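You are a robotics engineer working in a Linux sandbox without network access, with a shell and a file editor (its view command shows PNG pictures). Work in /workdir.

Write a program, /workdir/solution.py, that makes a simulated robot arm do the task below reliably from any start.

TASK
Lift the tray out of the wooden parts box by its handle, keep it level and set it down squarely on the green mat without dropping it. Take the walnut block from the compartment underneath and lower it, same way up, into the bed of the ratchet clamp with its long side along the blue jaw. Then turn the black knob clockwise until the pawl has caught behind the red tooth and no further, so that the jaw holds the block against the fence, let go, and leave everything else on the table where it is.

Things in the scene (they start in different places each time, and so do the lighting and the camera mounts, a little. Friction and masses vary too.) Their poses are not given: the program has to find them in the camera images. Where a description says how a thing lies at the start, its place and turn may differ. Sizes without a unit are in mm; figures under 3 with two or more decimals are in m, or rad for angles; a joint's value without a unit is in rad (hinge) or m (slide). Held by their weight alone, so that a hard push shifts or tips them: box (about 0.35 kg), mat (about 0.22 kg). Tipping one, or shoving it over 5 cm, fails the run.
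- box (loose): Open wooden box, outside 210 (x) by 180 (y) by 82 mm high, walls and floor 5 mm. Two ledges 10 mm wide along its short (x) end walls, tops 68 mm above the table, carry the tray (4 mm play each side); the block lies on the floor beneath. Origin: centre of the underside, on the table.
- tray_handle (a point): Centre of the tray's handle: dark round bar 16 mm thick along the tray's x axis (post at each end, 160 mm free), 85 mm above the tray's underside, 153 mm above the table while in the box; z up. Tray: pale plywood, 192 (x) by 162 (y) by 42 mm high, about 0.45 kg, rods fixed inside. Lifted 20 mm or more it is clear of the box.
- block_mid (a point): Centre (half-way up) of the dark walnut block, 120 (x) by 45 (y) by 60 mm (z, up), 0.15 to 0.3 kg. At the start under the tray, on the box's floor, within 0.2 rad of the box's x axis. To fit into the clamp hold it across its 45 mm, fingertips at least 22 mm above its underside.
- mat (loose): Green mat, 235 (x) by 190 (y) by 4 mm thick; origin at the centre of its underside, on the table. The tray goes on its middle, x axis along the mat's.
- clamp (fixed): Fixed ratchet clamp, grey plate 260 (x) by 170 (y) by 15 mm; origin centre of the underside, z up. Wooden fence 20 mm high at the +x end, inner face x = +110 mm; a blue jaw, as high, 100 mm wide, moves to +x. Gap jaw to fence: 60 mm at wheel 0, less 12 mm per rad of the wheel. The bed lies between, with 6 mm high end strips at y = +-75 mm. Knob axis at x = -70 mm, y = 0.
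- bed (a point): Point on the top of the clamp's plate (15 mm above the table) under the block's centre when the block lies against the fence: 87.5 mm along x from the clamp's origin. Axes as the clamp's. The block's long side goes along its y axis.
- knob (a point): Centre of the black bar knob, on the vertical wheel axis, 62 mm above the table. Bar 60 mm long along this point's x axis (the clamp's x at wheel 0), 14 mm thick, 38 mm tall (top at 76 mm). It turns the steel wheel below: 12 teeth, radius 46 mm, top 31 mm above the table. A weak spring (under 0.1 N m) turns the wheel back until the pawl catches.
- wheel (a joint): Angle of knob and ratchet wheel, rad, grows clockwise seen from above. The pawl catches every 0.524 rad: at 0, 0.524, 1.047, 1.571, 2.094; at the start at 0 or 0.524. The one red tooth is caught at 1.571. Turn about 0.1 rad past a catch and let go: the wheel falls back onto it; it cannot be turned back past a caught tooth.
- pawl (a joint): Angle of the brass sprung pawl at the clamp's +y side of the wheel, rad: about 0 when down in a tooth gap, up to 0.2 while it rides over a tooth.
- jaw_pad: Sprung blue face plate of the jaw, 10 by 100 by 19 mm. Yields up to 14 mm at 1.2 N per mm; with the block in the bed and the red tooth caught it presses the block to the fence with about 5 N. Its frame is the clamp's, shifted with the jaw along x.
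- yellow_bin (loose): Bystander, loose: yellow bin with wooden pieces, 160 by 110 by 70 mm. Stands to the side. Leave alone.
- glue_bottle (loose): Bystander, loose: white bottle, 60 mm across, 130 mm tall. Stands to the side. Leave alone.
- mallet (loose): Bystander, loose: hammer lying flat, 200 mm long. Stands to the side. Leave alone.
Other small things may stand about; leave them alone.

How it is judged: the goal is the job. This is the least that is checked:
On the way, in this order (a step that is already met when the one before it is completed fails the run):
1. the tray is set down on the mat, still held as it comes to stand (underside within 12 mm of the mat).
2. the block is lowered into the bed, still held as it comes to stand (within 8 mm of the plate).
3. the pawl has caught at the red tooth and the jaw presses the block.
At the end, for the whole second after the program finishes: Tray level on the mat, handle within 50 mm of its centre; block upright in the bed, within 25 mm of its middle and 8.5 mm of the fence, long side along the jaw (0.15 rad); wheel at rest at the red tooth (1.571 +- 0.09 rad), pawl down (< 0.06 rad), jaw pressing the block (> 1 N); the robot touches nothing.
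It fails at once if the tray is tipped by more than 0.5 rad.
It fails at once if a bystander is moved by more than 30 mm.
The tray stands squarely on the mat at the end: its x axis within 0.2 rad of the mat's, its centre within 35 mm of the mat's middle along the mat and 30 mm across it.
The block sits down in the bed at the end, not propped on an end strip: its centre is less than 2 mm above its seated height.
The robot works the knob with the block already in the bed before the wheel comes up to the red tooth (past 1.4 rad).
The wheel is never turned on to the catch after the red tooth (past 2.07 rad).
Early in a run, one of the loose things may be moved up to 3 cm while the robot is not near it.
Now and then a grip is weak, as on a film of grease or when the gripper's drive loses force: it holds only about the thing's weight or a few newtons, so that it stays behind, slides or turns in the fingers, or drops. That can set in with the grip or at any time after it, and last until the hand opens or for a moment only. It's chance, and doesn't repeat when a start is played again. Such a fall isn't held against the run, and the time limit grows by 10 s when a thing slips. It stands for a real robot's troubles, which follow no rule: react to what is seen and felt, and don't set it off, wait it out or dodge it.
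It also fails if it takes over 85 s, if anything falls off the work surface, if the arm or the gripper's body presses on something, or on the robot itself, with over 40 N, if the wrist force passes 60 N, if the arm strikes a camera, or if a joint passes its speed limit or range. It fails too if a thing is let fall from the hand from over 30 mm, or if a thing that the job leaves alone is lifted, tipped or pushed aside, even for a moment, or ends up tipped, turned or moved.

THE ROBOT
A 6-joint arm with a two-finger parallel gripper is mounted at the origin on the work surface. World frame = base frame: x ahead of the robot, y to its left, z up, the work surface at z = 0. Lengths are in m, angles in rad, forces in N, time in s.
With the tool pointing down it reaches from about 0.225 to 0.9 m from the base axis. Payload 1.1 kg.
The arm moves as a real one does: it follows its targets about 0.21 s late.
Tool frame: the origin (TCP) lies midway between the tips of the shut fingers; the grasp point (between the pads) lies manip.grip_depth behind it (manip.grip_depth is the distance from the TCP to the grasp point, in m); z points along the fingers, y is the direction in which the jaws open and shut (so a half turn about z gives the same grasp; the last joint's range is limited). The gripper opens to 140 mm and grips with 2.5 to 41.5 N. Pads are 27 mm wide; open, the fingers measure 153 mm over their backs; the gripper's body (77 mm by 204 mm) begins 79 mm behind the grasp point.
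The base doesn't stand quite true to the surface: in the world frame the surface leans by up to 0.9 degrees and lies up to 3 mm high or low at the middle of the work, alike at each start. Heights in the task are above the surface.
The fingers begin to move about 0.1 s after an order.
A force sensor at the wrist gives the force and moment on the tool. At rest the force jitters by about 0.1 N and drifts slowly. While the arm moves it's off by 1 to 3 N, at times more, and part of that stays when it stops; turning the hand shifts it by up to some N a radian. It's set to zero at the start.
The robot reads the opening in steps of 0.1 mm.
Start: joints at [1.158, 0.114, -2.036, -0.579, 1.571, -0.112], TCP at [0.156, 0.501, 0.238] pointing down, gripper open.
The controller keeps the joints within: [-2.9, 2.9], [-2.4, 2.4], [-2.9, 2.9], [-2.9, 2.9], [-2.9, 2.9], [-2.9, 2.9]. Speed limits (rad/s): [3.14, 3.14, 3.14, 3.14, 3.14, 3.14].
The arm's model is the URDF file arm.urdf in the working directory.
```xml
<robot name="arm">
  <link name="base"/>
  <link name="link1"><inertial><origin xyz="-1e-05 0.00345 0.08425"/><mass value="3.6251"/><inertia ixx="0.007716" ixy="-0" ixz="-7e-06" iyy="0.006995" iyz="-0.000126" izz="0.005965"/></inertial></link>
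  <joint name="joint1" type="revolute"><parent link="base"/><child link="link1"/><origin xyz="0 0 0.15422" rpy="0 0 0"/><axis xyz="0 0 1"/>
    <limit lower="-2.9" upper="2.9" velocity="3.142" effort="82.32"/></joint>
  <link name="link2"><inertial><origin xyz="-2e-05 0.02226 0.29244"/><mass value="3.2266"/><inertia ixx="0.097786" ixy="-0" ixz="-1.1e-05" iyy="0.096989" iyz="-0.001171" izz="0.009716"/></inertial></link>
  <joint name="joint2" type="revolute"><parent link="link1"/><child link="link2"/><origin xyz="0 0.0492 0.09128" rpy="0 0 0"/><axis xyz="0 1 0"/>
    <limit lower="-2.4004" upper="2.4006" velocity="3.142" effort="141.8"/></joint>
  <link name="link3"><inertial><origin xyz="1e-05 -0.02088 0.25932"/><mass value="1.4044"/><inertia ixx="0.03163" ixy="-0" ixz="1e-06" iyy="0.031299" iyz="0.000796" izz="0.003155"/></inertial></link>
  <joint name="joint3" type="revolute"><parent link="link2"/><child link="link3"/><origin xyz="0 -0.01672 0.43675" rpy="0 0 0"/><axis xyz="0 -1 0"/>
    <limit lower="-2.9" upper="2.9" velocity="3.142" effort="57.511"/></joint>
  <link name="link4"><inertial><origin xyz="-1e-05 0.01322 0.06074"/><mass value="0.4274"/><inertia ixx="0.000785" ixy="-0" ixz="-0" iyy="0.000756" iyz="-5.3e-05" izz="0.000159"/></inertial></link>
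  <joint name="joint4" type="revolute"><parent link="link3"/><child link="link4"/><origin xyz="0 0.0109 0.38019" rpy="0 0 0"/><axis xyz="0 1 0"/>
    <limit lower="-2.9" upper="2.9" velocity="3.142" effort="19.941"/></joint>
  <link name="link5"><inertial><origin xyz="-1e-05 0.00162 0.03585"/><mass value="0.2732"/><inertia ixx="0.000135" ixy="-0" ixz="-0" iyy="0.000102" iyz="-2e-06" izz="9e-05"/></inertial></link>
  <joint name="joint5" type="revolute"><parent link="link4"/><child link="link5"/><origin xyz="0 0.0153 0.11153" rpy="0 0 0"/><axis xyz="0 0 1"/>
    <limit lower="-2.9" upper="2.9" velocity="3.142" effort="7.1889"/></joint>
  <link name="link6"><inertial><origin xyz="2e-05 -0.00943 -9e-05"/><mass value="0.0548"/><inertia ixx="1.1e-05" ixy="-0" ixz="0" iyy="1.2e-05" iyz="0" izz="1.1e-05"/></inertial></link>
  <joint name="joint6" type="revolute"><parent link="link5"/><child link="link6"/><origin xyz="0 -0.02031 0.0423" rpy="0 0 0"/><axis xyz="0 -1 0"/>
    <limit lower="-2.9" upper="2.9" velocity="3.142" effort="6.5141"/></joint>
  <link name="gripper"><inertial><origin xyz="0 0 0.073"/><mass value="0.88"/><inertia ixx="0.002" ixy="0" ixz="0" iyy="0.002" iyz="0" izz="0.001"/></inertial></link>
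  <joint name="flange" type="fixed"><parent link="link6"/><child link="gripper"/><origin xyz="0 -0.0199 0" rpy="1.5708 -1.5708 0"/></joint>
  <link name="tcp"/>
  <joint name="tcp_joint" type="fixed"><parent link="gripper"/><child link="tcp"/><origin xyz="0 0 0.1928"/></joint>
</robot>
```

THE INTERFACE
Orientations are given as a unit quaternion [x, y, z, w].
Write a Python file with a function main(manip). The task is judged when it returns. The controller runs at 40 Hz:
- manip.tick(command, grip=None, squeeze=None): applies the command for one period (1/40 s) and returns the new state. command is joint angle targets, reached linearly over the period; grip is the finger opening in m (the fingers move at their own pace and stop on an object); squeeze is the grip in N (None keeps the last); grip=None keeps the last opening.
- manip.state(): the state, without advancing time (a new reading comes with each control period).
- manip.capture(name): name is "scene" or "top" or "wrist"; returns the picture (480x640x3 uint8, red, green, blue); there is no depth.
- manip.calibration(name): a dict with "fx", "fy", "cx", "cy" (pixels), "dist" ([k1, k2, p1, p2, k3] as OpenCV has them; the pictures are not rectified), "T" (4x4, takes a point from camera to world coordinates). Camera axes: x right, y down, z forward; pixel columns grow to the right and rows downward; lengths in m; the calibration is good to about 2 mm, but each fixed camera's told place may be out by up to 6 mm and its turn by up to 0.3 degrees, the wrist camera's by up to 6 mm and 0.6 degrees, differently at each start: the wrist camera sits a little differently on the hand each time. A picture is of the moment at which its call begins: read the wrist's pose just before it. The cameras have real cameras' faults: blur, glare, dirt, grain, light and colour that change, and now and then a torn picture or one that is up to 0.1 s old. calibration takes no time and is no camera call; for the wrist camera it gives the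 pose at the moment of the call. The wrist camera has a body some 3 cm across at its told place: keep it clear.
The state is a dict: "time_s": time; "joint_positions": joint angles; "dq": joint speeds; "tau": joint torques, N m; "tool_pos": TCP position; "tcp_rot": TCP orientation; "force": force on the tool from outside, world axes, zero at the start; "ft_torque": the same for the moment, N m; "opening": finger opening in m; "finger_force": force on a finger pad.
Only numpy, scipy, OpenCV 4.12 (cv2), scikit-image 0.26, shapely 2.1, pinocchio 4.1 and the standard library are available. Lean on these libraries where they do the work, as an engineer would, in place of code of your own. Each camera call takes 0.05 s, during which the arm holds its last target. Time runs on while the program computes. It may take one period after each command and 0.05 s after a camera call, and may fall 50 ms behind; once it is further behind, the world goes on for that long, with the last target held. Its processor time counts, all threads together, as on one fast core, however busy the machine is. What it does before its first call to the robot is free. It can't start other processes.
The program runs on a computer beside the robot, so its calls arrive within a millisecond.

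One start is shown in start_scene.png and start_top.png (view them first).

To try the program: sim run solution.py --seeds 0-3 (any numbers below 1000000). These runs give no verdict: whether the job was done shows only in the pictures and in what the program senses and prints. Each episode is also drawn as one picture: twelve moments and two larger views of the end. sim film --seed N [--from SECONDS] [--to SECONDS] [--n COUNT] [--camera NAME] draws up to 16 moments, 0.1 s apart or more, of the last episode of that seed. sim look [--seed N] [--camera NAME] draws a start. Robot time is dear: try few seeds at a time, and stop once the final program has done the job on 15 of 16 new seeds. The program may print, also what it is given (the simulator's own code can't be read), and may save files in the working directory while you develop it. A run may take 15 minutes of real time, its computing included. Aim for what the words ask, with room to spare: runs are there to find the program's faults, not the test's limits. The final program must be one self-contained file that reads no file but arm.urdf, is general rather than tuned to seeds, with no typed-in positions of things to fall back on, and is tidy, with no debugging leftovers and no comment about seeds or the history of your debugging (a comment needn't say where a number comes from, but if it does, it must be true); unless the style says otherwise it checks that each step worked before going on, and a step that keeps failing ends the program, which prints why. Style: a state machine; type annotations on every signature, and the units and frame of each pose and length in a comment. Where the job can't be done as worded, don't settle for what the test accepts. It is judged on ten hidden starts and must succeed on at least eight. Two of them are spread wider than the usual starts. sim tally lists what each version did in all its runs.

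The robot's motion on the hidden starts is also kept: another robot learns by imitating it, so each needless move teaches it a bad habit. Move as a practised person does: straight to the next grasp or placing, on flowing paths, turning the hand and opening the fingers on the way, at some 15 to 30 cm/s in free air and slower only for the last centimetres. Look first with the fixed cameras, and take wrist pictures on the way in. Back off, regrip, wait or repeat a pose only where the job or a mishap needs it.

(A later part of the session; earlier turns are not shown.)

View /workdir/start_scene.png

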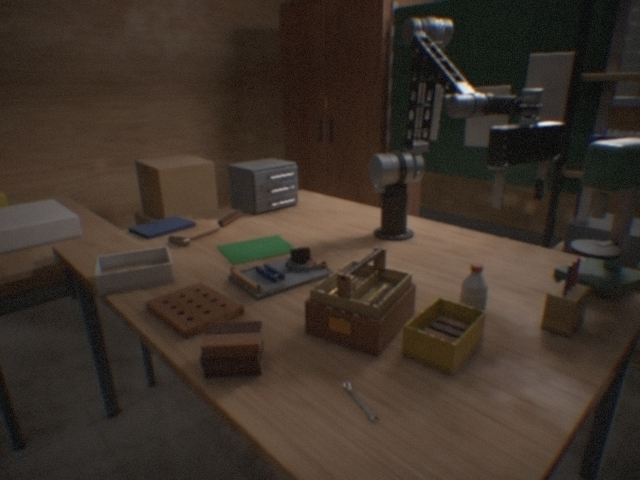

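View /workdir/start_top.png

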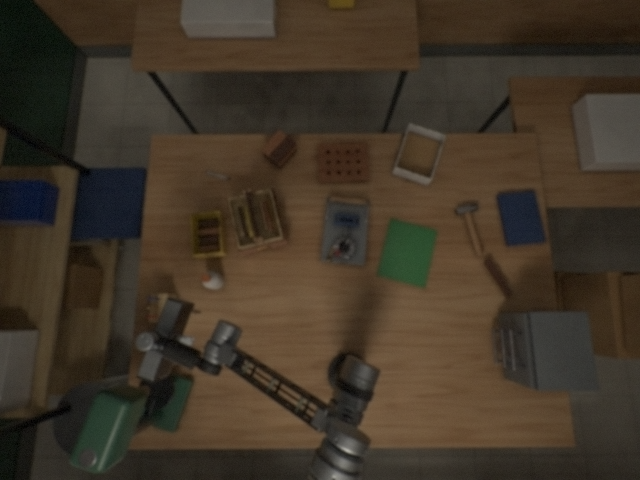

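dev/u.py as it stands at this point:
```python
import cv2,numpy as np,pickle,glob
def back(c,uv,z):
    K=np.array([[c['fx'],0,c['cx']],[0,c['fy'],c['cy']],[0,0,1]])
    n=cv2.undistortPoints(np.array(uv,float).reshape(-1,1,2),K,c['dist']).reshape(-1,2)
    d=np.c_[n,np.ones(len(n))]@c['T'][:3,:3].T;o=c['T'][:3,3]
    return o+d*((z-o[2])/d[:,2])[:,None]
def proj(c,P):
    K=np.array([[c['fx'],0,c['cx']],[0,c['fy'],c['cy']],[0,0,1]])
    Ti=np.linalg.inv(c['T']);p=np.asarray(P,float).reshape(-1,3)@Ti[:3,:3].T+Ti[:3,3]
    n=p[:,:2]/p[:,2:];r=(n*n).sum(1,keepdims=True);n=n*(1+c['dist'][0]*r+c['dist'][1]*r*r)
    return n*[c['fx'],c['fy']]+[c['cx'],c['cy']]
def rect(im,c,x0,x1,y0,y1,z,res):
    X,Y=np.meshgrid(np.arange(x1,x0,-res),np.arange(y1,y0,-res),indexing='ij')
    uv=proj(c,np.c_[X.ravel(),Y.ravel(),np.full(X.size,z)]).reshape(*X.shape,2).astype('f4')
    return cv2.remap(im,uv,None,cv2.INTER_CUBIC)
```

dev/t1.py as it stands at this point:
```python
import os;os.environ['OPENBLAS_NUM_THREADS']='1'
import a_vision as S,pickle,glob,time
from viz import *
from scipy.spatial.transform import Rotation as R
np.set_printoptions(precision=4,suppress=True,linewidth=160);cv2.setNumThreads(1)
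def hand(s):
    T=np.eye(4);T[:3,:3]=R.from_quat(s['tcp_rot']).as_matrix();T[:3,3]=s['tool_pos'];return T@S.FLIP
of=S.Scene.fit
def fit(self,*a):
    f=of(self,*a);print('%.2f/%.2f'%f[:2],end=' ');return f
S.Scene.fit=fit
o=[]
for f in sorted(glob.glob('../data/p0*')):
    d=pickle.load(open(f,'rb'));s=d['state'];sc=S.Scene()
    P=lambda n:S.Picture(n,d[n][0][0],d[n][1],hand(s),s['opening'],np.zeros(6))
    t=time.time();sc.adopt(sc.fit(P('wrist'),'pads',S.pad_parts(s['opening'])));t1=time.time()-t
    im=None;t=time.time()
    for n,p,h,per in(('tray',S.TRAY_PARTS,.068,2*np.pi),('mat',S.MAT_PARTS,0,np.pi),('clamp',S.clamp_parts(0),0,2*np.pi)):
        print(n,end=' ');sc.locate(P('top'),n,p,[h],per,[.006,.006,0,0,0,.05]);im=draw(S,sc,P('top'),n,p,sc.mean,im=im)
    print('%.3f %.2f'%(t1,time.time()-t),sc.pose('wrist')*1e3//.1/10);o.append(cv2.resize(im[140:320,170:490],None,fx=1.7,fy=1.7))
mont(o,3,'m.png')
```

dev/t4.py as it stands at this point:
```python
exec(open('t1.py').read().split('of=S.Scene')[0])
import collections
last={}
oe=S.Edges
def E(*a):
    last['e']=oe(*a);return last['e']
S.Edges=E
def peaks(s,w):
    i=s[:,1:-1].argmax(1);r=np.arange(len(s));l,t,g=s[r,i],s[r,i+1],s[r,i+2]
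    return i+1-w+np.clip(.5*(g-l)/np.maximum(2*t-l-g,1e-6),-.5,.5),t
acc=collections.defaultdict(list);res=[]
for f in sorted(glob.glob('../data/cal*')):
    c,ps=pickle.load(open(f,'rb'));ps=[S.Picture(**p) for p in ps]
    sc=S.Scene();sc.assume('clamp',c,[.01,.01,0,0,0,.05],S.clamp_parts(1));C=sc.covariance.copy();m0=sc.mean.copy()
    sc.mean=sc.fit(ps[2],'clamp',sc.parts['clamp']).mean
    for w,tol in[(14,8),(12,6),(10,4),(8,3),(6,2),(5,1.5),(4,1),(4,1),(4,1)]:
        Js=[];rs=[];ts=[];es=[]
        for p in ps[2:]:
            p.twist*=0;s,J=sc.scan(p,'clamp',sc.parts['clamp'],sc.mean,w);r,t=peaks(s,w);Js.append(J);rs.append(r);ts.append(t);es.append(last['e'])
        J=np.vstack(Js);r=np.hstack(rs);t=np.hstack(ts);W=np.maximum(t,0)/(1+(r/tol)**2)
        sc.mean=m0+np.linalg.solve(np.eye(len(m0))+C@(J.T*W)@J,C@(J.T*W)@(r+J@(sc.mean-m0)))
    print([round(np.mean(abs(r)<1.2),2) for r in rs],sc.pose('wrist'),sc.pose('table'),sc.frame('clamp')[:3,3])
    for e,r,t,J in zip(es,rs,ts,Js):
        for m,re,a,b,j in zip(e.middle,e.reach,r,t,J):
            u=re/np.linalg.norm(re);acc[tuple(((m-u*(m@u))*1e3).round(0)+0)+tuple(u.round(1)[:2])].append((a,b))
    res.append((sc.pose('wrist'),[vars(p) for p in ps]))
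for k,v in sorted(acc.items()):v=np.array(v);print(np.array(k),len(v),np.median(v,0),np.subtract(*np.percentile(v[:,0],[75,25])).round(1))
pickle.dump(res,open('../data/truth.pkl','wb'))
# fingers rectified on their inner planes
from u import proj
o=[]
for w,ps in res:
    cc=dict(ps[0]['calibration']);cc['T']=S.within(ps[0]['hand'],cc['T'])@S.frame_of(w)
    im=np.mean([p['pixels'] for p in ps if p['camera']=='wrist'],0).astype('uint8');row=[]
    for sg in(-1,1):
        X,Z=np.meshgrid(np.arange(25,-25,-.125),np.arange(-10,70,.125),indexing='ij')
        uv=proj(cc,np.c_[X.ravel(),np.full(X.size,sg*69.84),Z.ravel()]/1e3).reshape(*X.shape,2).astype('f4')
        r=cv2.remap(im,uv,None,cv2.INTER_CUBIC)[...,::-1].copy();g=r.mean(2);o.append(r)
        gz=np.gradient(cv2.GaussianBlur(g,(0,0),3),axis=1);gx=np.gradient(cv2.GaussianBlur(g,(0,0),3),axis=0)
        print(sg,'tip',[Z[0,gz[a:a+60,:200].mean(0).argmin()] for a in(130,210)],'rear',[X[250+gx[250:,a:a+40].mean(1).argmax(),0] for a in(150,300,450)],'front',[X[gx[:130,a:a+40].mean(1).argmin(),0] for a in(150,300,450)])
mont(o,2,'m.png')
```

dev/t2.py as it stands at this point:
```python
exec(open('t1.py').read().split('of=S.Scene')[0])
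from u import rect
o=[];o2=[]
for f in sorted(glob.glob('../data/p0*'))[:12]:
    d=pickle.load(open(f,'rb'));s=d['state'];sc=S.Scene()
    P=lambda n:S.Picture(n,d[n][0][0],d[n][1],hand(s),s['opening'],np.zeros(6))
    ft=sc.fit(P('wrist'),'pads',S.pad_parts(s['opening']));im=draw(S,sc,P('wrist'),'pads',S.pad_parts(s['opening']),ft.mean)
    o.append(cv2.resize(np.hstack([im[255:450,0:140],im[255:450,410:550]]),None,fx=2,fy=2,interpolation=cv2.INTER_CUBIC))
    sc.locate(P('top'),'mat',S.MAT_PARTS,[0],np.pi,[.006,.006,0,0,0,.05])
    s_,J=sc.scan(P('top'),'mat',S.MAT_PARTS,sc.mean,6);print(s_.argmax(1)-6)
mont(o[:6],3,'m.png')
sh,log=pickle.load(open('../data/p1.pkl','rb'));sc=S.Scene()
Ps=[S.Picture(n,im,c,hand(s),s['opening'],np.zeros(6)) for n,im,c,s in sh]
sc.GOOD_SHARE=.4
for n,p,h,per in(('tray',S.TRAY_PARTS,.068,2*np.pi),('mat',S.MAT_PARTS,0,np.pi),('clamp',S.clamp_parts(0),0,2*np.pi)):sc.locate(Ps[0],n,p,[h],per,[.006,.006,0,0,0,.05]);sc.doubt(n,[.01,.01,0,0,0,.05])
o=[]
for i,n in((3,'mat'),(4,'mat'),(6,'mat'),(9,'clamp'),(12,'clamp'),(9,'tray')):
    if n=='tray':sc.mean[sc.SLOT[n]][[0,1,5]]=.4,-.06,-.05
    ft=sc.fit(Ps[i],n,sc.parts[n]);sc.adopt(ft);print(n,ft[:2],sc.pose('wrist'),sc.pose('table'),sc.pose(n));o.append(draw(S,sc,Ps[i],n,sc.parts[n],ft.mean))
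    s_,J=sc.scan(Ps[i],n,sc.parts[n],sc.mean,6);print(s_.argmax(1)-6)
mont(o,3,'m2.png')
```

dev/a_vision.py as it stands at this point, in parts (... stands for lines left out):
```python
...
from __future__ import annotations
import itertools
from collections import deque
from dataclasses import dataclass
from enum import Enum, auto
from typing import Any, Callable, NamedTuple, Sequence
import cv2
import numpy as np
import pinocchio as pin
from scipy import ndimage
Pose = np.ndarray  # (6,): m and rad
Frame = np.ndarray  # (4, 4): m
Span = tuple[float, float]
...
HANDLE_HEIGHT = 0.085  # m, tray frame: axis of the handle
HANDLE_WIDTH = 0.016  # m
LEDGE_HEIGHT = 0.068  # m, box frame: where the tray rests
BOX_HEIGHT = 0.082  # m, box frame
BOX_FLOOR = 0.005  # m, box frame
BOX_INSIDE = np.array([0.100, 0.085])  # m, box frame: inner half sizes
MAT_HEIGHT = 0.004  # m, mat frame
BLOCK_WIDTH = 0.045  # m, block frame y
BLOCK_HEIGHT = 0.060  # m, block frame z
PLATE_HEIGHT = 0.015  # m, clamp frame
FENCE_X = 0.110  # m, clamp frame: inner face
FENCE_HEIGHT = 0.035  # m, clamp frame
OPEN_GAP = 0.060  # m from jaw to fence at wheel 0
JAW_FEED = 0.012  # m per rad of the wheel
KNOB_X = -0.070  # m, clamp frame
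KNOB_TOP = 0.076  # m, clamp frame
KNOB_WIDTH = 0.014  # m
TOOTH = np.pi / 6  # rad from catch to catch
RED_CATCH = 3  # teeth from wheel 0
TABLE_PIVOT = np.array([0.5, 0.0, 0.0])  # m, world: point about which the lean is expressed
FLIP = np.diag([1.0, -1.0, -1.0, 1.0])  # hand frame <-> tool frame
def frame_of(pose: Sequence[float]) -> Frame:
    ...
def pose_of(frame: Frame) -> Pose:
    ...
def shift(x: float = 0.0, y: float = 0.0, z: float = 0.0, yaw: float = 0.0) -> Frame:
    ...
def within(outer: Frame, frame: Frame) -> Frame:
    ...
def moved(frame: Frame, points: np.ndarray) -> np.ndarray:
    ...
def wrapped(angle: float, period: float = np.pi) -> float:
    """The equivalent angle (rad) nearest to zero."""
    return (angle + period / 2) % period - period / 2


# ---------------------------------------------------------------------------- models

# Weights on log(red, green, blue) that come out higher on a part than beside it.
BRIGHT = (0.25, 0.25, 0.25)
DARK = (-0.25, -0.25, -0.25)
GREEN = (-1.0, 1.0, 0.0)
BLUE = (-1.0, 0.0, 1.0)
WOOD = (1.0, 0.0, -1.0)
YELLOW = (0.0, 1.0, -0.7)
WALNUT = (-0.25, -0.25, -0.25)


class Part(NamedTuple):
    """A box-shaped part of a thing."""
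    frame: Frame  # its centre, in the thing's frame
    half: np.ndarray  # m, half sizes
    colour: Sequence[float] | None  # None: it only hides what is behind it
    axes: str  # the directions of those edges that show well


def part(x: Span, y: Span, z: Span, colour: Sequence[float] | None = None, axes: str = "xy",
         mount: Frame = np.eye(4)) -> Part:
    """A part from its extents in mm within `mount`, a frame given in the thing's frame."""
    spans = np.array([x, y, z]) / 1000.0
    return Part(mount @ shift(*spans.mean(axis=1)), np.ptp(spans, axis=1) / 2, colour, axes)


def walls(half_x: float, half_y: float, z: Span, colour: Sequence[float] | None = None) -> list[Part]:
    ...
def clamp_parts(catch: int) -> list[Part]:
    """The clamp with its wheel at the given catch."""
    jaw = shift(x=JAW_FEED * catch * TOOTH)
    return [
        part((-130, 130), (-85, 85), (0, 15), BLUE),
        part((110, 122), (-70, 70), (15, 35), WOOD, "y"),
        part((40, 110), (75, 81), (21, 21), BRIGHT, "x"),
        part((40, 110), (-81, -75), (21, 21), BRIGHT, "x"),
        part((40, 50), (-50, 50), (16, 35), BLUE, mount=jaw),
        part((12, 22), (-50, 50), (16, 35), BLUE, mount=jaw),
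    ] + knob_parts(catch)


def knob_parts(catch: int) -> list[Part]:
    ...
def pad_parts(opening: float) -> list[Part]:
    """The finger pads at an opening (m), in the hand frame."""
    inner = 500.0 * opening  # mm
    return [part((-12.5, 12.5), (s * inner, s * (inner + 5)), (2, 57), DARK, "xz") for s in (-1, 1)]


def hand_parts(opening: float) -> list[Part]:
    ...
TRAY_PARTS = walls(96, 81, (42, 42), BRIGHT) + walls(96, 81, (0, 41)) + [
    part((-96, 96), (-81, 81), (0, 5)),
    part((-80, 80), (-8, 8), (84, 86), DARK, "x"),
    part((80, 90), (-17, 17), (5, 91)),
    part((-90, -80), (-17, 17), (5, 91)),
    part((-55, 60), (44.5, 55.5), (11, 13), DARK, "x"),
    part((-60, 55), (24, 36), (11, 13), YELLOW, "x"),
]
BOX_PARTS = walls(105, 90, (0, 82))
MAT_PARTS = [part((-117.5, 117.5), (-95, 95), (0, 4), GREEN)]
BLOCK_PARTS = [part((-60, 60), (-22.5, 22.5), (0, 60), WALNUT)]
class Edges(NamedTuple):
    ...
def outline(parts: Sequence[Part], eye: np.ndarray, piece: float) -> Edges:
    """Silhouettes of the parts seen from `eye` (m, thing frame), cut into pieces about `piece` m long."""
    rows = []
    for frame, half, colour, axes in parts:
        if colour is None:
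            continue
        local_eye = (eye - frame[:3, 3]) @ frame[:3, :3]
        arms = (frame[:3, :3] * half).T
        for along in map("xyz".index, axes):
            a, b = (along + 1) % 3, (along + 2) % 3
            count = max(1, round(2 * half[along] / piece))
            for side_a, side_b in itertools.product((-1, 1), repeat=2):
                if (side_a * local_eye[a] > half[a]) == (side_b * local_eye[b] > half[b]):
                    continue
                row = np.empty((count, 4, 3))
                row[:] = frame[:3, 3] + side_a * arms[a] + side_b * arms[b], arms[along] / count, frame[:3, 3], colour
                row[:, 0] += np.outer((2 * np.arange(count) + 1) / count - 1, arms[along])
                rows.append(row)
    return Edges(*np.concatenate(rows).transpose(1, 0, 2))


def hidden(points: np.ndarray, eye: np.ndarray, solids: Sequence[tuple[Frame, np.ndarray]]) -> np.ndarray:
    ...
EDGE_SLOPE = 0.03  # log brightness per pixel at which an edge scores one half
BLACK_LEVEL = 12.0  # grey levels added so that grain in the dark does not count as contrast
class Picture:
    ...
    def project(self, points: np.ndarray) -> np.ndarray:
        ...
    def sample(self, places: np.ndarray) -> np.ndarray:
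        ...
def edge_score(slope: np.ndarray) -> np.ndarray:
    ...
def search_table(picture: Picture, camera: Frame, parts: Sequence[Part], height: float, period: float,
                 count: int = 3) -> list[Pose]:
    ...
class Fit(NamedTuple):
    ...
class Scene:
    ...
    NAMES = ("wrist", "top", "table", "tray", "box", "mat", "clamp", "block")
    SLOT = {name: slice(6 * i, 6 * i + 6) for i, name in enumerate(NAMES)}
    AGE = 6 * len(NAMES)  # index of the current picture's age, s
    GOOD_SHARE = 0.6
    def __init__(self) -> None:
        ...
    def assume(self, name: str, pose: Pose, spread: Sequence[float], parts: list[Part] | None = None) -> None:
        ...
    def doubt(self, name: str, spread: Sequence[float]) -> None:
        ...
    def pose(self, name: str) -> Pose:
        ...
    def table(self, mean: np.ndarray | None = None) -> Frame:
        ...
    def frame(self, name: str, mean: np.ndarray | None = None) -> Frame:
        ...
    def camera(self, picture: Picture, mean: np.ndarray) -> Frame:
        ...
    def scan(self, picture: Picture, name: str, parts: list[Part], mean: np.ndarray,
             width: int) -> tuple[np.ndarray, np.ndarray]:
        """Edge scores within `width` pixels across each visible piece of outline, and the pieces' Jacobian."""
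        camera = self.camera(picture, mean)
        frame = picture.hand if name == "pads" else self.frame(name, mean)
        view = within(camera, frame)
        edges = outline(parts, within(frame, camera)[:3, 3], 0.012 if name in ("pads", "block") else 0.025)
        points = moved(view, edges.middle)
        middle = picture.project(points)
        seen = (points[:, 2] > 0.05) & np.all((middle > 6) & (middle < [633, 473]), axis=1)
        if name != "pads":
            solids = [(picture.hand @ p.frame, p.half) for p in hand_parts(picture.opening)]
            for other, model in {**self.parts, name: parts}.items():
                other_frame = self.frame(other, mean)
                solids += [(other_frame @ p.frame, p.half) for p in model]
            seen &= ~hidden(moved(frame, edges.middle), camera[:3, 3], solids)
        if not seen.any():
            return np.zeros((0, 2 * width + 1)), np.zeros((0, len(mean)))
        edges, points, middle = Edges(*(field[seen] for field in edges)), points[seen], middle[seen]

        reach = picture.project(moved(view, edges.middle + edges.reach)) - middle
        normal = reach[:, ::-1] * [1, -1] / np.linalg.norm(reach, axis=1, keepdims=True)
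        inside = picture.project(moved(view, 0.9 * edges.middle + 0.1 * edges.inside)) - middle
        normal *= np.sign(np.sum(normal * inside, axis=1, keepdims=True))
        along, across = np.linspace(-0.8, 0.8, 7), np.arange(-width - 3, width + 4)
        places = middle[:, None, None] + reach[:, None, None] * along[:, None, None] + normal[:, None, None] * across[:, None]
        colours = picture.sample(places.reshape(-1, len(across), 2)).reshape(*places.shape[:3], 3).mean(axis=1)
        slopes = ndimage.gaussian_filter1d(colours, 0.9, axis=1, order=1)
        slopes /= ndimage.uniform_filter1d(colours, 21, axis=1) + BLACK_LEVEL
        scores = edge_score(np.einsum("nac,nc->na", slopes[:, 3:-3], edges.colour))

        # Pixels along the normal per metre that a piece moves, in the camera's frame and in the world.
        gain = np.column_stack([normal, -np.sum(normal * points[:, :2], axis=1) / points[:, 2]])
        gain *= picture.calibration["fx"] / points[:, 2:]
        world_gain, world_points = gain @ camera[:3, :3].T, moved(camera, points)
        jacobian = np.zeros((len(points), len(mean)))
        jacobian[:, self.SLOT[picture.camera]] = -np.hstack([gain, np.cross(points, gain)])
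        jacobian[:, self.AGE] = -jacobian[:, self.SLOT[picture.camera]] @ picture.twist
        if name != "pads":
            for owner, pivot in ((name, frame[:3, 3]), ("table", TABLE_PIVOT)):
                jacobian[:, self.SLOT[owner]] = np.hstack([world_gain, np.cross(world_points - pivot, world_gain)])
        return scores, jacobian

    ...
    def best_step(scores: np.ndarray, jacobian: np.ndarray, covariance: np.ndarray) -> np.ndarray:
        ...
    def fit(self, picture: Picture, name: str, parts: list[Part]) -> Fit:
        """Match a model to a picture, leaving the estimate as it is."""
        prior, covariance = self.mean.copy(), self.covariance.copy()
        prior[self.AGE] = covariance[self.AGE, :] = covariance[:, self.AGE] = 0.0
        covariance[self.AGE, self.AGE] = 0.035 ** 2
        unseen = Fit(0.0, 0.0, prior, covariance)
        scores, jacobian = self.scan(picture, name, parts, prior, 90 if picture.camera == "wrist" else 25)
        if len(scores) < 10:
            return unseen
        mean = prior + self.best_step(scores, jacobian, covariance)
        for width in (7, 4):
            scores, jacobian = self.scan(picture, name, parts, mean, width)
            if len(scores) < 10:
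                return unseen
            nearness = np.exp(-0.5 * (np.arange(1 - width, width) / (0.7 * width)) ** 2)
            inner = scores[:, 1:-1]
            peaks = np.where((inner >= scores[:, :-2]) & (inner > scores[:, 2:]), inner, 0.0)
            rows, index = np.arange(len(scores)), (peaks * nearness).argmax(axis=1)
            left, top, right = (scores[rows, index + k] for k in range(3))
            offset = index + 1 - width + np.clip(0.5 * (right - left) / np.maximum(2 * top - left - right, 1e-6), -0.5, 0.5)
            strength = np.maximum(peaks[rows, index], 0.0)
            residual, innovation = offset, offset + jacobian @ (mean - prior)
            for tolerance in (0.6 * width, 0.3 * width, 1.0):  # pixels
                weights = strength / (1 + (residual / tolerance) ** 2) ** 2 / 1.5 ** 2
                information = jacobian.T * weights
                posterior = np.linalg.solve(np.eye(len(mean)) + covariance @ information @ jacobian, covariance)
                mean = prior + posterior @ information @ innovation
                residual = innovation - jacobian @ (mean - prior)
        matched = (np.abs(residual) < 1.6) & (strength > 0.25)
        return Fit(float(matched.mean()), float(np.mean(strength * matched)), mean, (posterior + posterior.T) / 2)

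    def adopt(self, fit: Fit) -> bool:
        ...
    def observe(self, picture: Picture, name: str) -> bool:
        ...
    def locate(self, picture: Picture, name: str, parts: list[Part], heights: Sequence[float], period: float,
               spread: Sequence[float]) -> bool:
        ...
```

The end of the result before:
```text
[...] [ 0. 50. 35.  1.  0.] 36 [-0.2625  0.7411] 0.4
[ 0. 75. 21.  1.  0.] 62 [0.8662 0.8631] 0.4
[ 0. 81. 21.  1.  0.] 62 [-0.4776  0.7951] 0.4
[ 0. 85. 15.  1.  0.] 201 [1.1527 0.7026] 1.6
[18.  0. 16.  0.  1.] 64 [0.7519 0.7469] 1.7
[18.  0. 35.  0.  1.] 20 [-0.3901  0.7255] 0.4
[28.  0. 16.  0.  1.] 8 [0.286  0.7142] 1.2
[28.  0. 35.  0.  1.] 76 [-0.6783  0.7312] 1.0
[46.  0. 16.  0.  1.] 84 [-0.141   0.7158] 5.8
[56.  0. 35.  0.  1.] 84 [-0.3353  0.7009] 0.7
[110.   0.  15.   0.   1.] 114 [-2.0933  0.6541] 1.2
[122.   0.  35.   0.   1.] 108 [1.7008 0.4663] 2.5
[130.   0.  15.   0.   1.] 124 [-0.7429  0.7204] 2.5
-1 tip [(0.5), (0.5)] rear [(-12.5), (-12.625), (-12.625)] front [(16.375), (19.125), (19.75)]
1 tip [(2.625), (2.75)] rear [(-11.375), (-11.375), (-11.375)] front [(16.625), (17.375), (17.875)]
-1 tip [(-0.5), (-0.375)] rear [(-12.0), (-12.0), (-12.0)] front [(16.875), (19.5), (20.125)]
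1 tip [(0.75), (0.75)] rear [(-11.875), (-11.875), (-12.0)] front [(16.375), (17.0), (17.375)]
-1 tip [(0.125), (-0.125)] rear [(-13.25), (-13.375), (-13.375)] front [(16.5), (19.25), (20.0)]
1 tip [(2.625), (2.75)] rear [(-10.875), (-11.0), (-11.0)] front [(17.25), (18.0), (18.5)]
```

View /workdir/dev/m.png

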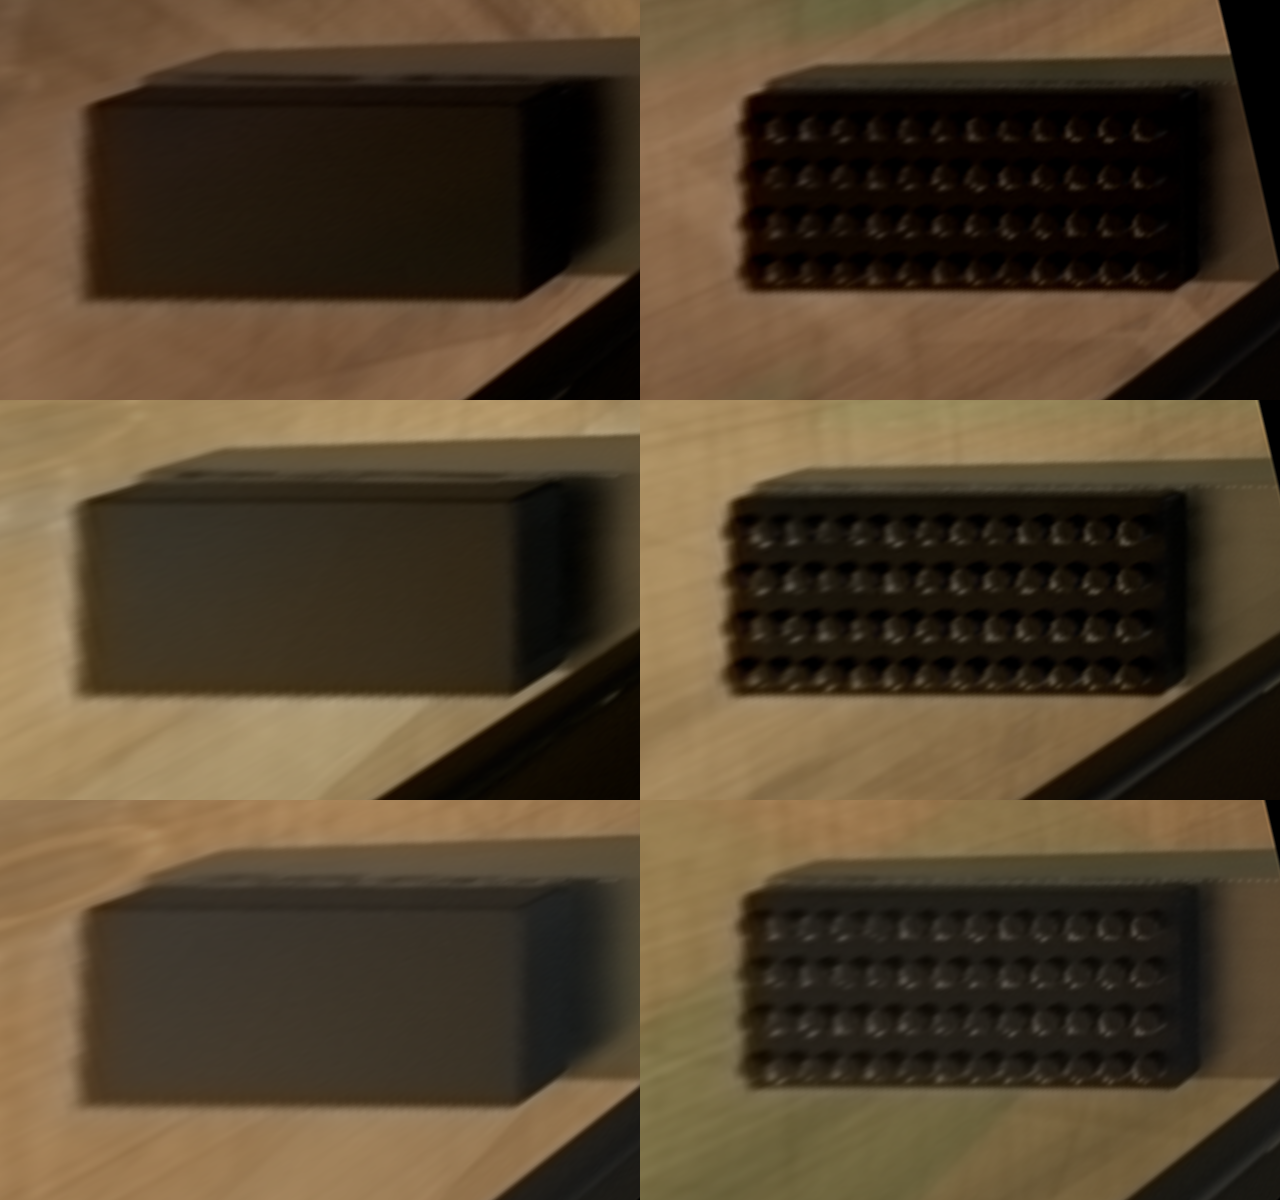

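```bash
cd /workdir/dev; python - <<'E'
s=open('t4.py').read()
s=s.replace("    res.append(","""    from u import rect
    for p in ps[2:]:
        cc=dict(p.calibration);cc['T']=S.within(sc.frame('clamp'),sc.camera(p,sc.mean));col=[]
        for z in(.035,.015):
            r=rect(p.pixels,cc,.1,.14,.05,.095,z,.0002)[...,::-1].copy();r[150,::6]=r[50,::6]=r[::6,50]=(255,0,255);col.append(r)
        oo.append(np.vstack(col))
    res.append(""").replace("acc=coll","oo=[];acc=coll").split("for k,v in sorted")[0]+"mont(oo,7,'m.png')"
exec(s)
E
```

View /workdir/dev/m.png

```text
[np.float64(0.5), np.float64(0.51), np.float64(0.41), np.float64(0.5), np.float64(0.39), np.float64(0.55), np.float64(0.43)] [-0.0004  0.      0.0036  0.0037  0.005   0.0026] [-0.     -0.      0.0022  0.0093  0.0022  0.    ] [0.5376 0.0415 0.0025]
[np.float64(0.61), np.float64(0.66), np.float64(0.53), np.float64(0.66), np.float64(0.6), np.float64(0.64), np.float64(0.64)] [ 0.0006  0.0024 -0.0016  0.0043  0.0008  0.0037] [-0.      0.      0.0038 -0.0015  0.0022  0.    ] [ 0.5362 -0.2883  0.0041]
[np.float64(0.64), np.float64(0.55), np.float64(0.6), np.float64(0.68), np.float64(0.5), np.float64(0.73), np.float64(0.57)] [ 0.0001 -0.0038 -0.0006  0.0018 -0.0039  0.0003] [-0.      0.      0.003  -0.0042  0.0008 -0.    ] [ 0.493  -0.2551  0.0041]
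```

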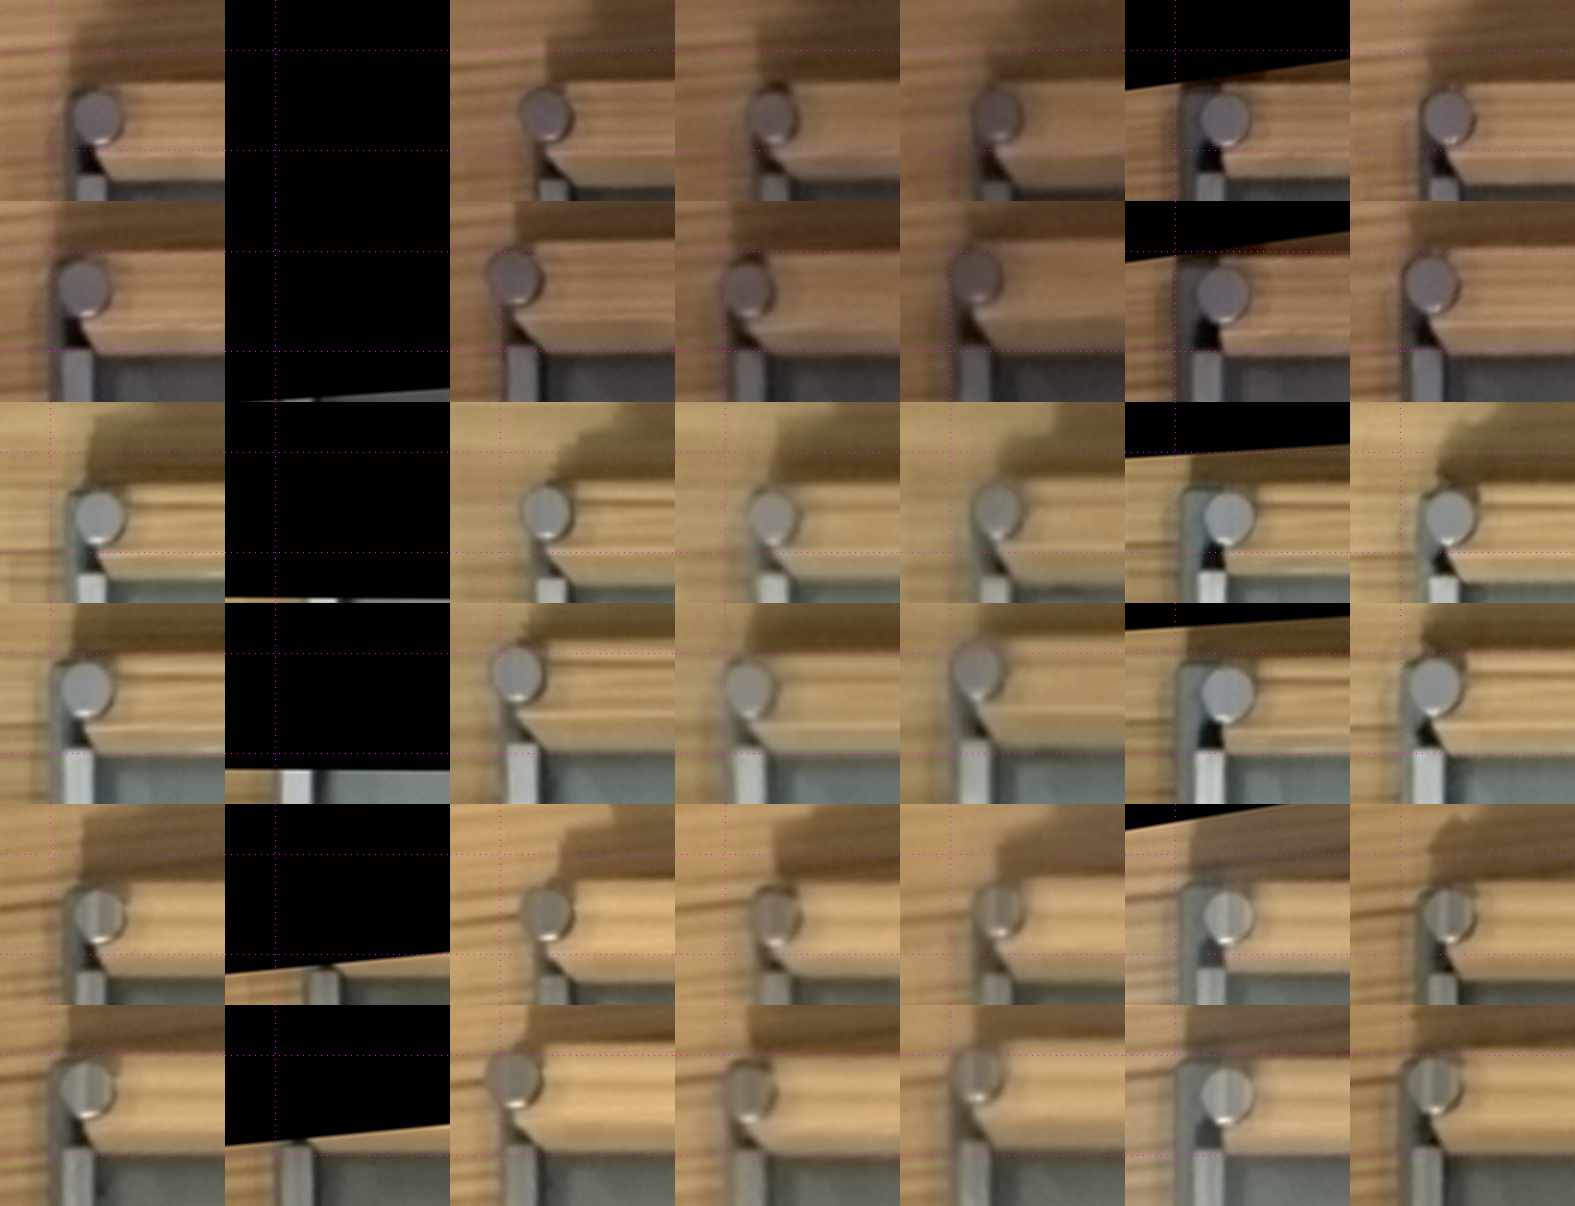

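```bash
cd /workdir/dev; cat > ed.py <<'E'
def ed(f,*pairs):
    s=open(f).read()
    for a,b in zip(pairs[::2],pairs[1::2]):
        assert s.count(a)==1,(s.count(a),a);s=s.replace(a,b)
    open(f,'w').write(s)
E
python - <<'E'
from ed import ed
ed('a_vision.py',
'gaussian_filter1d(colours, 0.9,','gaussian_filter1d(colours, 1.1,',
'uniform_filter1d(colours, 21, axis=1)','uniform_filter1d(colours.mean(axis=2, keepdims=True), 21, axis=1)',
'YELLOW = (0.0, 1.0, -0.7)','YELLOW = (0.0, 1.0, -1.0)',
'''that show well
''','''that show well
    skip: str  # faces, such as "+x", whose edges do not show well
''',
'''         mount: Frame = np.eye(4))''','''         skip: str = "", mount: Frame = np.eye(4))''',
'/ 2, colour, axes)','/ 2, colour, axes, skip)',
'for frame, half, colour, axes in','for frame, half, colour, axes, skip in',
'''                row = np.empty''','''                if "-+"[side_a > 0] + "xyz"[a] in skip or "-+"[side_b > 0] + "xyz"[b] in skip:
                    continue
                row = np.empty''',
'(0, 15), BLUE)','(0, 15), BLUE, skip="+x")',
'part((110, 122), (-70, 70), (15, 35), WOOD, "y")','part((110, 124), (-70, 70), (15, 35), WOOD, "y", skip="+x")',
'part((-12.5, 12.5), (s * inner, s * (inner + 5)), (2, 57), DARK, "xz")','part((-12, 12), (s * inner, s * (inner + 2.6)), (1, 55), DARK, "xz", skip="+z")',
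'''        for width in (7, 4):''','''        for width in (10, 6, 4) if picture.camera == "wrist" else (5, 4):''',
'(0.6 * width, 0.3 * width, 1.0)','(0.8 * width, 0.5 * width, 0.5 * width)',
'(np.abs(residual) < 1.6) & (strength > 0.25)','(np.abs(residual) < 1.7) & (strength > 0.2)',
)
E
python t4.py | sed 's/np.float64//g'; python t1.py
```

```text
[(0.88), (0.86), (0.95), (0.93), (0.93), (0.83), (0.89)] [ 0.0001 -0.0008  0.0034  0.0015  0.004   0.0016] [ 0.      0.      0.0023 -0.0031 -0.0097  0.    ] [0.5371 0.0411 0.0026]
[(0.85), (0.87), (0.89), (0.88), (0.88), (0.81), (0.85)] [ 0.0011  0.0015 -0.0023  0.0011 -0.0002  0.0047] [ 0.     -0.      0.0032 -0.0068 -0.0118 -0.    ] [ 0.5358 -0.2883  0.0056]
[(0.84), (0.84), (0.85), (0.88), (0.87), (0.72), (0.84)] [ 0.0004 -0.0048  0.0003 -0.0009 -0.0046 -0.0018] [-0.     -0.      0.0021 -0.0097 -0.0158  0.    ] [ 0.4926 -0.2549  0.0045]
[-130.    0.   15.    0.    1.] 137 [-0.2072  0.6729] 0.4
[-78.   45.   76.    0.5   0.9] 21 [1.6569 0.801 ] 1.1
[-49.   28.   76.    0.5   0.9] 21 [3.5   0.897] 0.1
[-30.   17.   76.    0.5   0.9] 21 [-1.6305  0.9004] 0.6
[-27.   15.   38.    0.5   0.9] 19 [-3.5     0.5116] 5.1
[-27.   15.   76.    0.5   0.9] 2 [0.2245 0.7663] 0.3
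[-21.  -36.   38.    0.9  -0.5] 4 [0.9893 0.7469] 1.0
[-21.  -36.   76.    0.9  -0.5] 38 [0.7983 0.795 ] 1.2
[-19.  -32.   76.    0.9  -0.5] 21 [0.1888 0.9088] 0.5
[-16.  -28.   76.    0.9  -0.5] 21 [0.3087 0.912 ] 0.7
[-14.  -24.   38.    0.9  -0.5] 26 [-2.6411  0.559 ] 4.5
[-14.  -24.   76.    0.9  -0.5] 16 [-1.8595  0.5503] 3.8
[  0. -85.  15.   1.   0.] 208 [0.0248 0.6697] 0.8
[  0. -81.  21.   1.   0.] 63 [0.2466 0.841 ] 0.2
[  0. -75.  21.   1.   0.] 63 [0.4475 0.8446] 0.3
[  0. -50.  35.   1.   0.] 42 [0.742  0.6444] 0.5
[ 0. 50. 16.  1.  0.] 6 [1.3    0.6179] 0.5
[ 0. 50. 35.  1.  0.] 36 [0.3537 0.6369] 0.4
[ 0. 75. 21.  1.  0.] 62 [0.5194 0.8452] 0.2
[ 0. 81. 21.  1.  0.] 62 [0.0581 0.7717] 0.4
[ 0. 85. 15.  1.  0.] 201 [0.1008 0.6797] 0.4
[18.  0. 16.  0.  1.] 56 [-0.8271  0.7097] 0.9
[18.  0. 35.  0.  1.] 28 [-1.7694  0.6932] 0.7
[28.  0. 16.  0.  1.] 12 [0.0862 0.7552] 1.3
[28.  0. 35.  0.  1.] 72 [-0.3187  0.7579] 0.5
[46.  0. 16.  0.  1.] 80 [-0.0063  0.761 ] 0.7
[46.  0. 35.  0.  1.] 4 [-1.3333  0.7164] 0.3
[56.  0. 35.  0.  1.] 84 [0.7303 0.7319] 0.4
[110.   0.  15.   0.   1.] 114 [0.4695 0.6872] 0.4
-1 tip [(1.5), (1.625)] rear [(-11.5), (-11.5), (-11.5)] front [(15.125), (19.875), (20.625)]
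1 tip [(2.25), (2.25)] rear [(-11.25), (-11.25), (-11.25)] front [(17.0), (17.625), (18.125)]
-1 tip [(1.125), (1.125)] rear [(-11.125), (-11.0), (-10.875)] front [(17.5), (20.25), (21.0)]
1 tip [(1.125), (1.0)] rear [(-11.375), (-11.375), (-11.375)] front [(17.0), (17.5), (18.0)]
-1 tip [(-0.375), (-0.5)] rear [(-12.5), (-12.5), (-12.375)] front [(17.375), (20.0), (20.75)]
1 tip [(1.375), (1.5)] rear [(-10.875), (-11.0), (-11.0)] front [(17.5), (18.125), (18.625)]
1.00/0.82 tray 0.83/0.53 0.76/0.49 0.77/0.49 mat 1.00/0.74 1.00/0.74 1.00/0.74 clamp 0.87/0.50 0.87/0.50 0.84/0.49 0.012 1.30 [ 4.1 -2.5  2.2  2.2  4.4  2.2]
0.95/0.80 tray 0.74/0.48 0.68/0.45 0.51/0.32 mat 1.00/0.66 1.00/0.66 1.00/0.66 clamp 0.91/0.51 0.55/0.32 0.89/0.50 0.012 1.31 [-1.1 -3.4  2.8  2.4  2.4  5. ]
0.90/0.79 tray 0.72/0.47 0.74/0.48 0.78/0.50 mat 1.00/0.76 1.00/0.76 1.00/0.76 clamp 0.69/0.43 0.69/0.43 0.71/0.43 0.010 1.31 [ 0.5 -0.3  4.5  1.1  2.1  2.5]
1.00/0.81 tray 0.88/0.59 0.81/0.55 0.89/0.59 mat 1.00/0.76 1.00/0.76 1.00/0.76 clamp 0.72/0.45 0.73/0.46 0.77/0.47 0.010 1.28 [ 0.1 -3.7 -0.1  2.4 -1.6 -2.4]
0.85/0.75 tray 0.81/0.54 0.79/0.53 0.74/0.49 mat 1.00/0.74 1.00/0.74 1.00/0.74 clamp 0.77/0.43 0.71/0.41 0.77/0.43 0.012 1.31 [-0.4  4.2  1.  -2.2 -1.2 -1.3]
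0.95/0.81 tray 0.81/0.54 0.44/0.26 0.82/0.55 mat 1.00/0.77 1.00/0.77 1.00/0.77 clamp 0.72/0.46 0.68/0.44 0.35/0.20 0.012 1.29 [ 0.4  1.8 -1.7 -0.4  1.5  3.3]
0.95/0.79 tray 0.61/0.42 0.42/0.27 0.30/0.20 mat 1.00/0.77 1.00/0.77 1.00/0.77 clamp 0.79/0.47 0.77/0.46 0.76/0.46 0.012 1.28 [-1.1 -1.2  5.8  1.9  1.3  3.3]
0.95/0.80 tray 0.76/0.49 0.74/0.47 0.58/0.36 mat 1.00/0.72 1.00/0.72 1.00/0.72 clamp 0.72/0.44 0.75/0.45 0.32/0.18 0.011 1.28 [-1.5 -0.5  3.4  0.1 -0.7  0.9]
0.90/0.78 tray 0.67/0.46 0.37/0.24 0.64/0.45 mat 1.00/0.78 1.00/0.78 1.00/0.78 clamp 0.81/0.51 0.80/0.50 0.80/0.51 0.012 1.29 [ 1.9 -0.6  3.1  1.9  2.2  2.4]
1.00/0.75 tray 0.79/0.49 0.74/0.46 0.60/0.34 mat 1.00/0.77 1.00/0.77 1.00/0.77 clamp 0.73/0.47 0.75/0.48 0.75/0.48 0.011 1.27 [ 2.6 -1.6  2.4  1.5  0.3 -3.8]
1.00/0.87 tray 0.88/0.55 0.82/0.53 0.82/0.51 mat 1.00/0.76 1.00/0.76 1.00/0.76 clamp 0.77/0.49 0.75/0.48 0.81/0.51 0.012 1.31 [ 3.9 -2.6 -1.3  1.3  4.3  2.8]
1.00/0.85 tray 0.80/0.43 0.79/0.43 0.66/0.34 mat 1.00/0.46 1.00/0.46 1.00/0.46 clamp 0.65/0.31 0.64/0.31 0.65/0.31 0.012 1.33 [-0.7 -3.8 -1.3  2.6 -2.7 -1.8]
1.00/0.85 tray 0.84/0.55 0.80/0.52 0.73/0.50 mat 1.00/0.79 1.00/0.79 1.00/0.79 clamp 0.76/0.46 0.72/0.44 0.77/0.46 0.011 1.27 [1.1 0.7 5.9 0.3 2.5 1.6]
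1.00/0.87 tray 0.80/0.48 0.73/0.44 0.75/0.45 mat 1.00/0.75 1.00/0.75 1.00/0.75 clamp 0.67/0.40 0.68/0.41 0.33/0.23 0.012 1.11 [-1.9 -0.9  4.2  0.2 -2.3 -1.8]
1.00/0.87 tray 0.76/0.49 0.69/0.45 0.78/0.49 mat 1.00/0.76 1.00/0.76 1.00/0.76 clamp 0.73/0.45 0.68/0.43 0.45/0.24 0.007 0.83 [-0.5 -2.6  2.4  1.5  1.   2.2]
1.00/0.84 tray 0.81/0.56 0.36/0.21 0.48/0.27 mat 1.00/0.76 1.00/0.76 1.00/0.76 clamp 0.81/0.49 0.83/0.49 0.85/0.50 0.007 0.82 [ 5.4 -0.2  5.5  1.9  5.2  0.9]
1.00/0.85 tray 0.86/0.54 0.79/0.50 0.74/0.45 mat 1.00/0.77 1.00/0.77 1.00/0.77 clamp 0.75/0.47 0.75/0.47 0.76/0.46 0.012 1.31 [ 1.6 -3.6  3.8  3.   0.8 -0.2]
0.95/0.82 tray 0.88/0.56 0.86/0.55 0.86/0.56 mat 1.00/0.76 1.00/0.76 1.00/0.76 clamp 0.84/0.48 0.83/0.47 0.81/0.46 0.011 1.30 [ 1.7  2.3  6.1 -0.4  0.3 -4. ]
```

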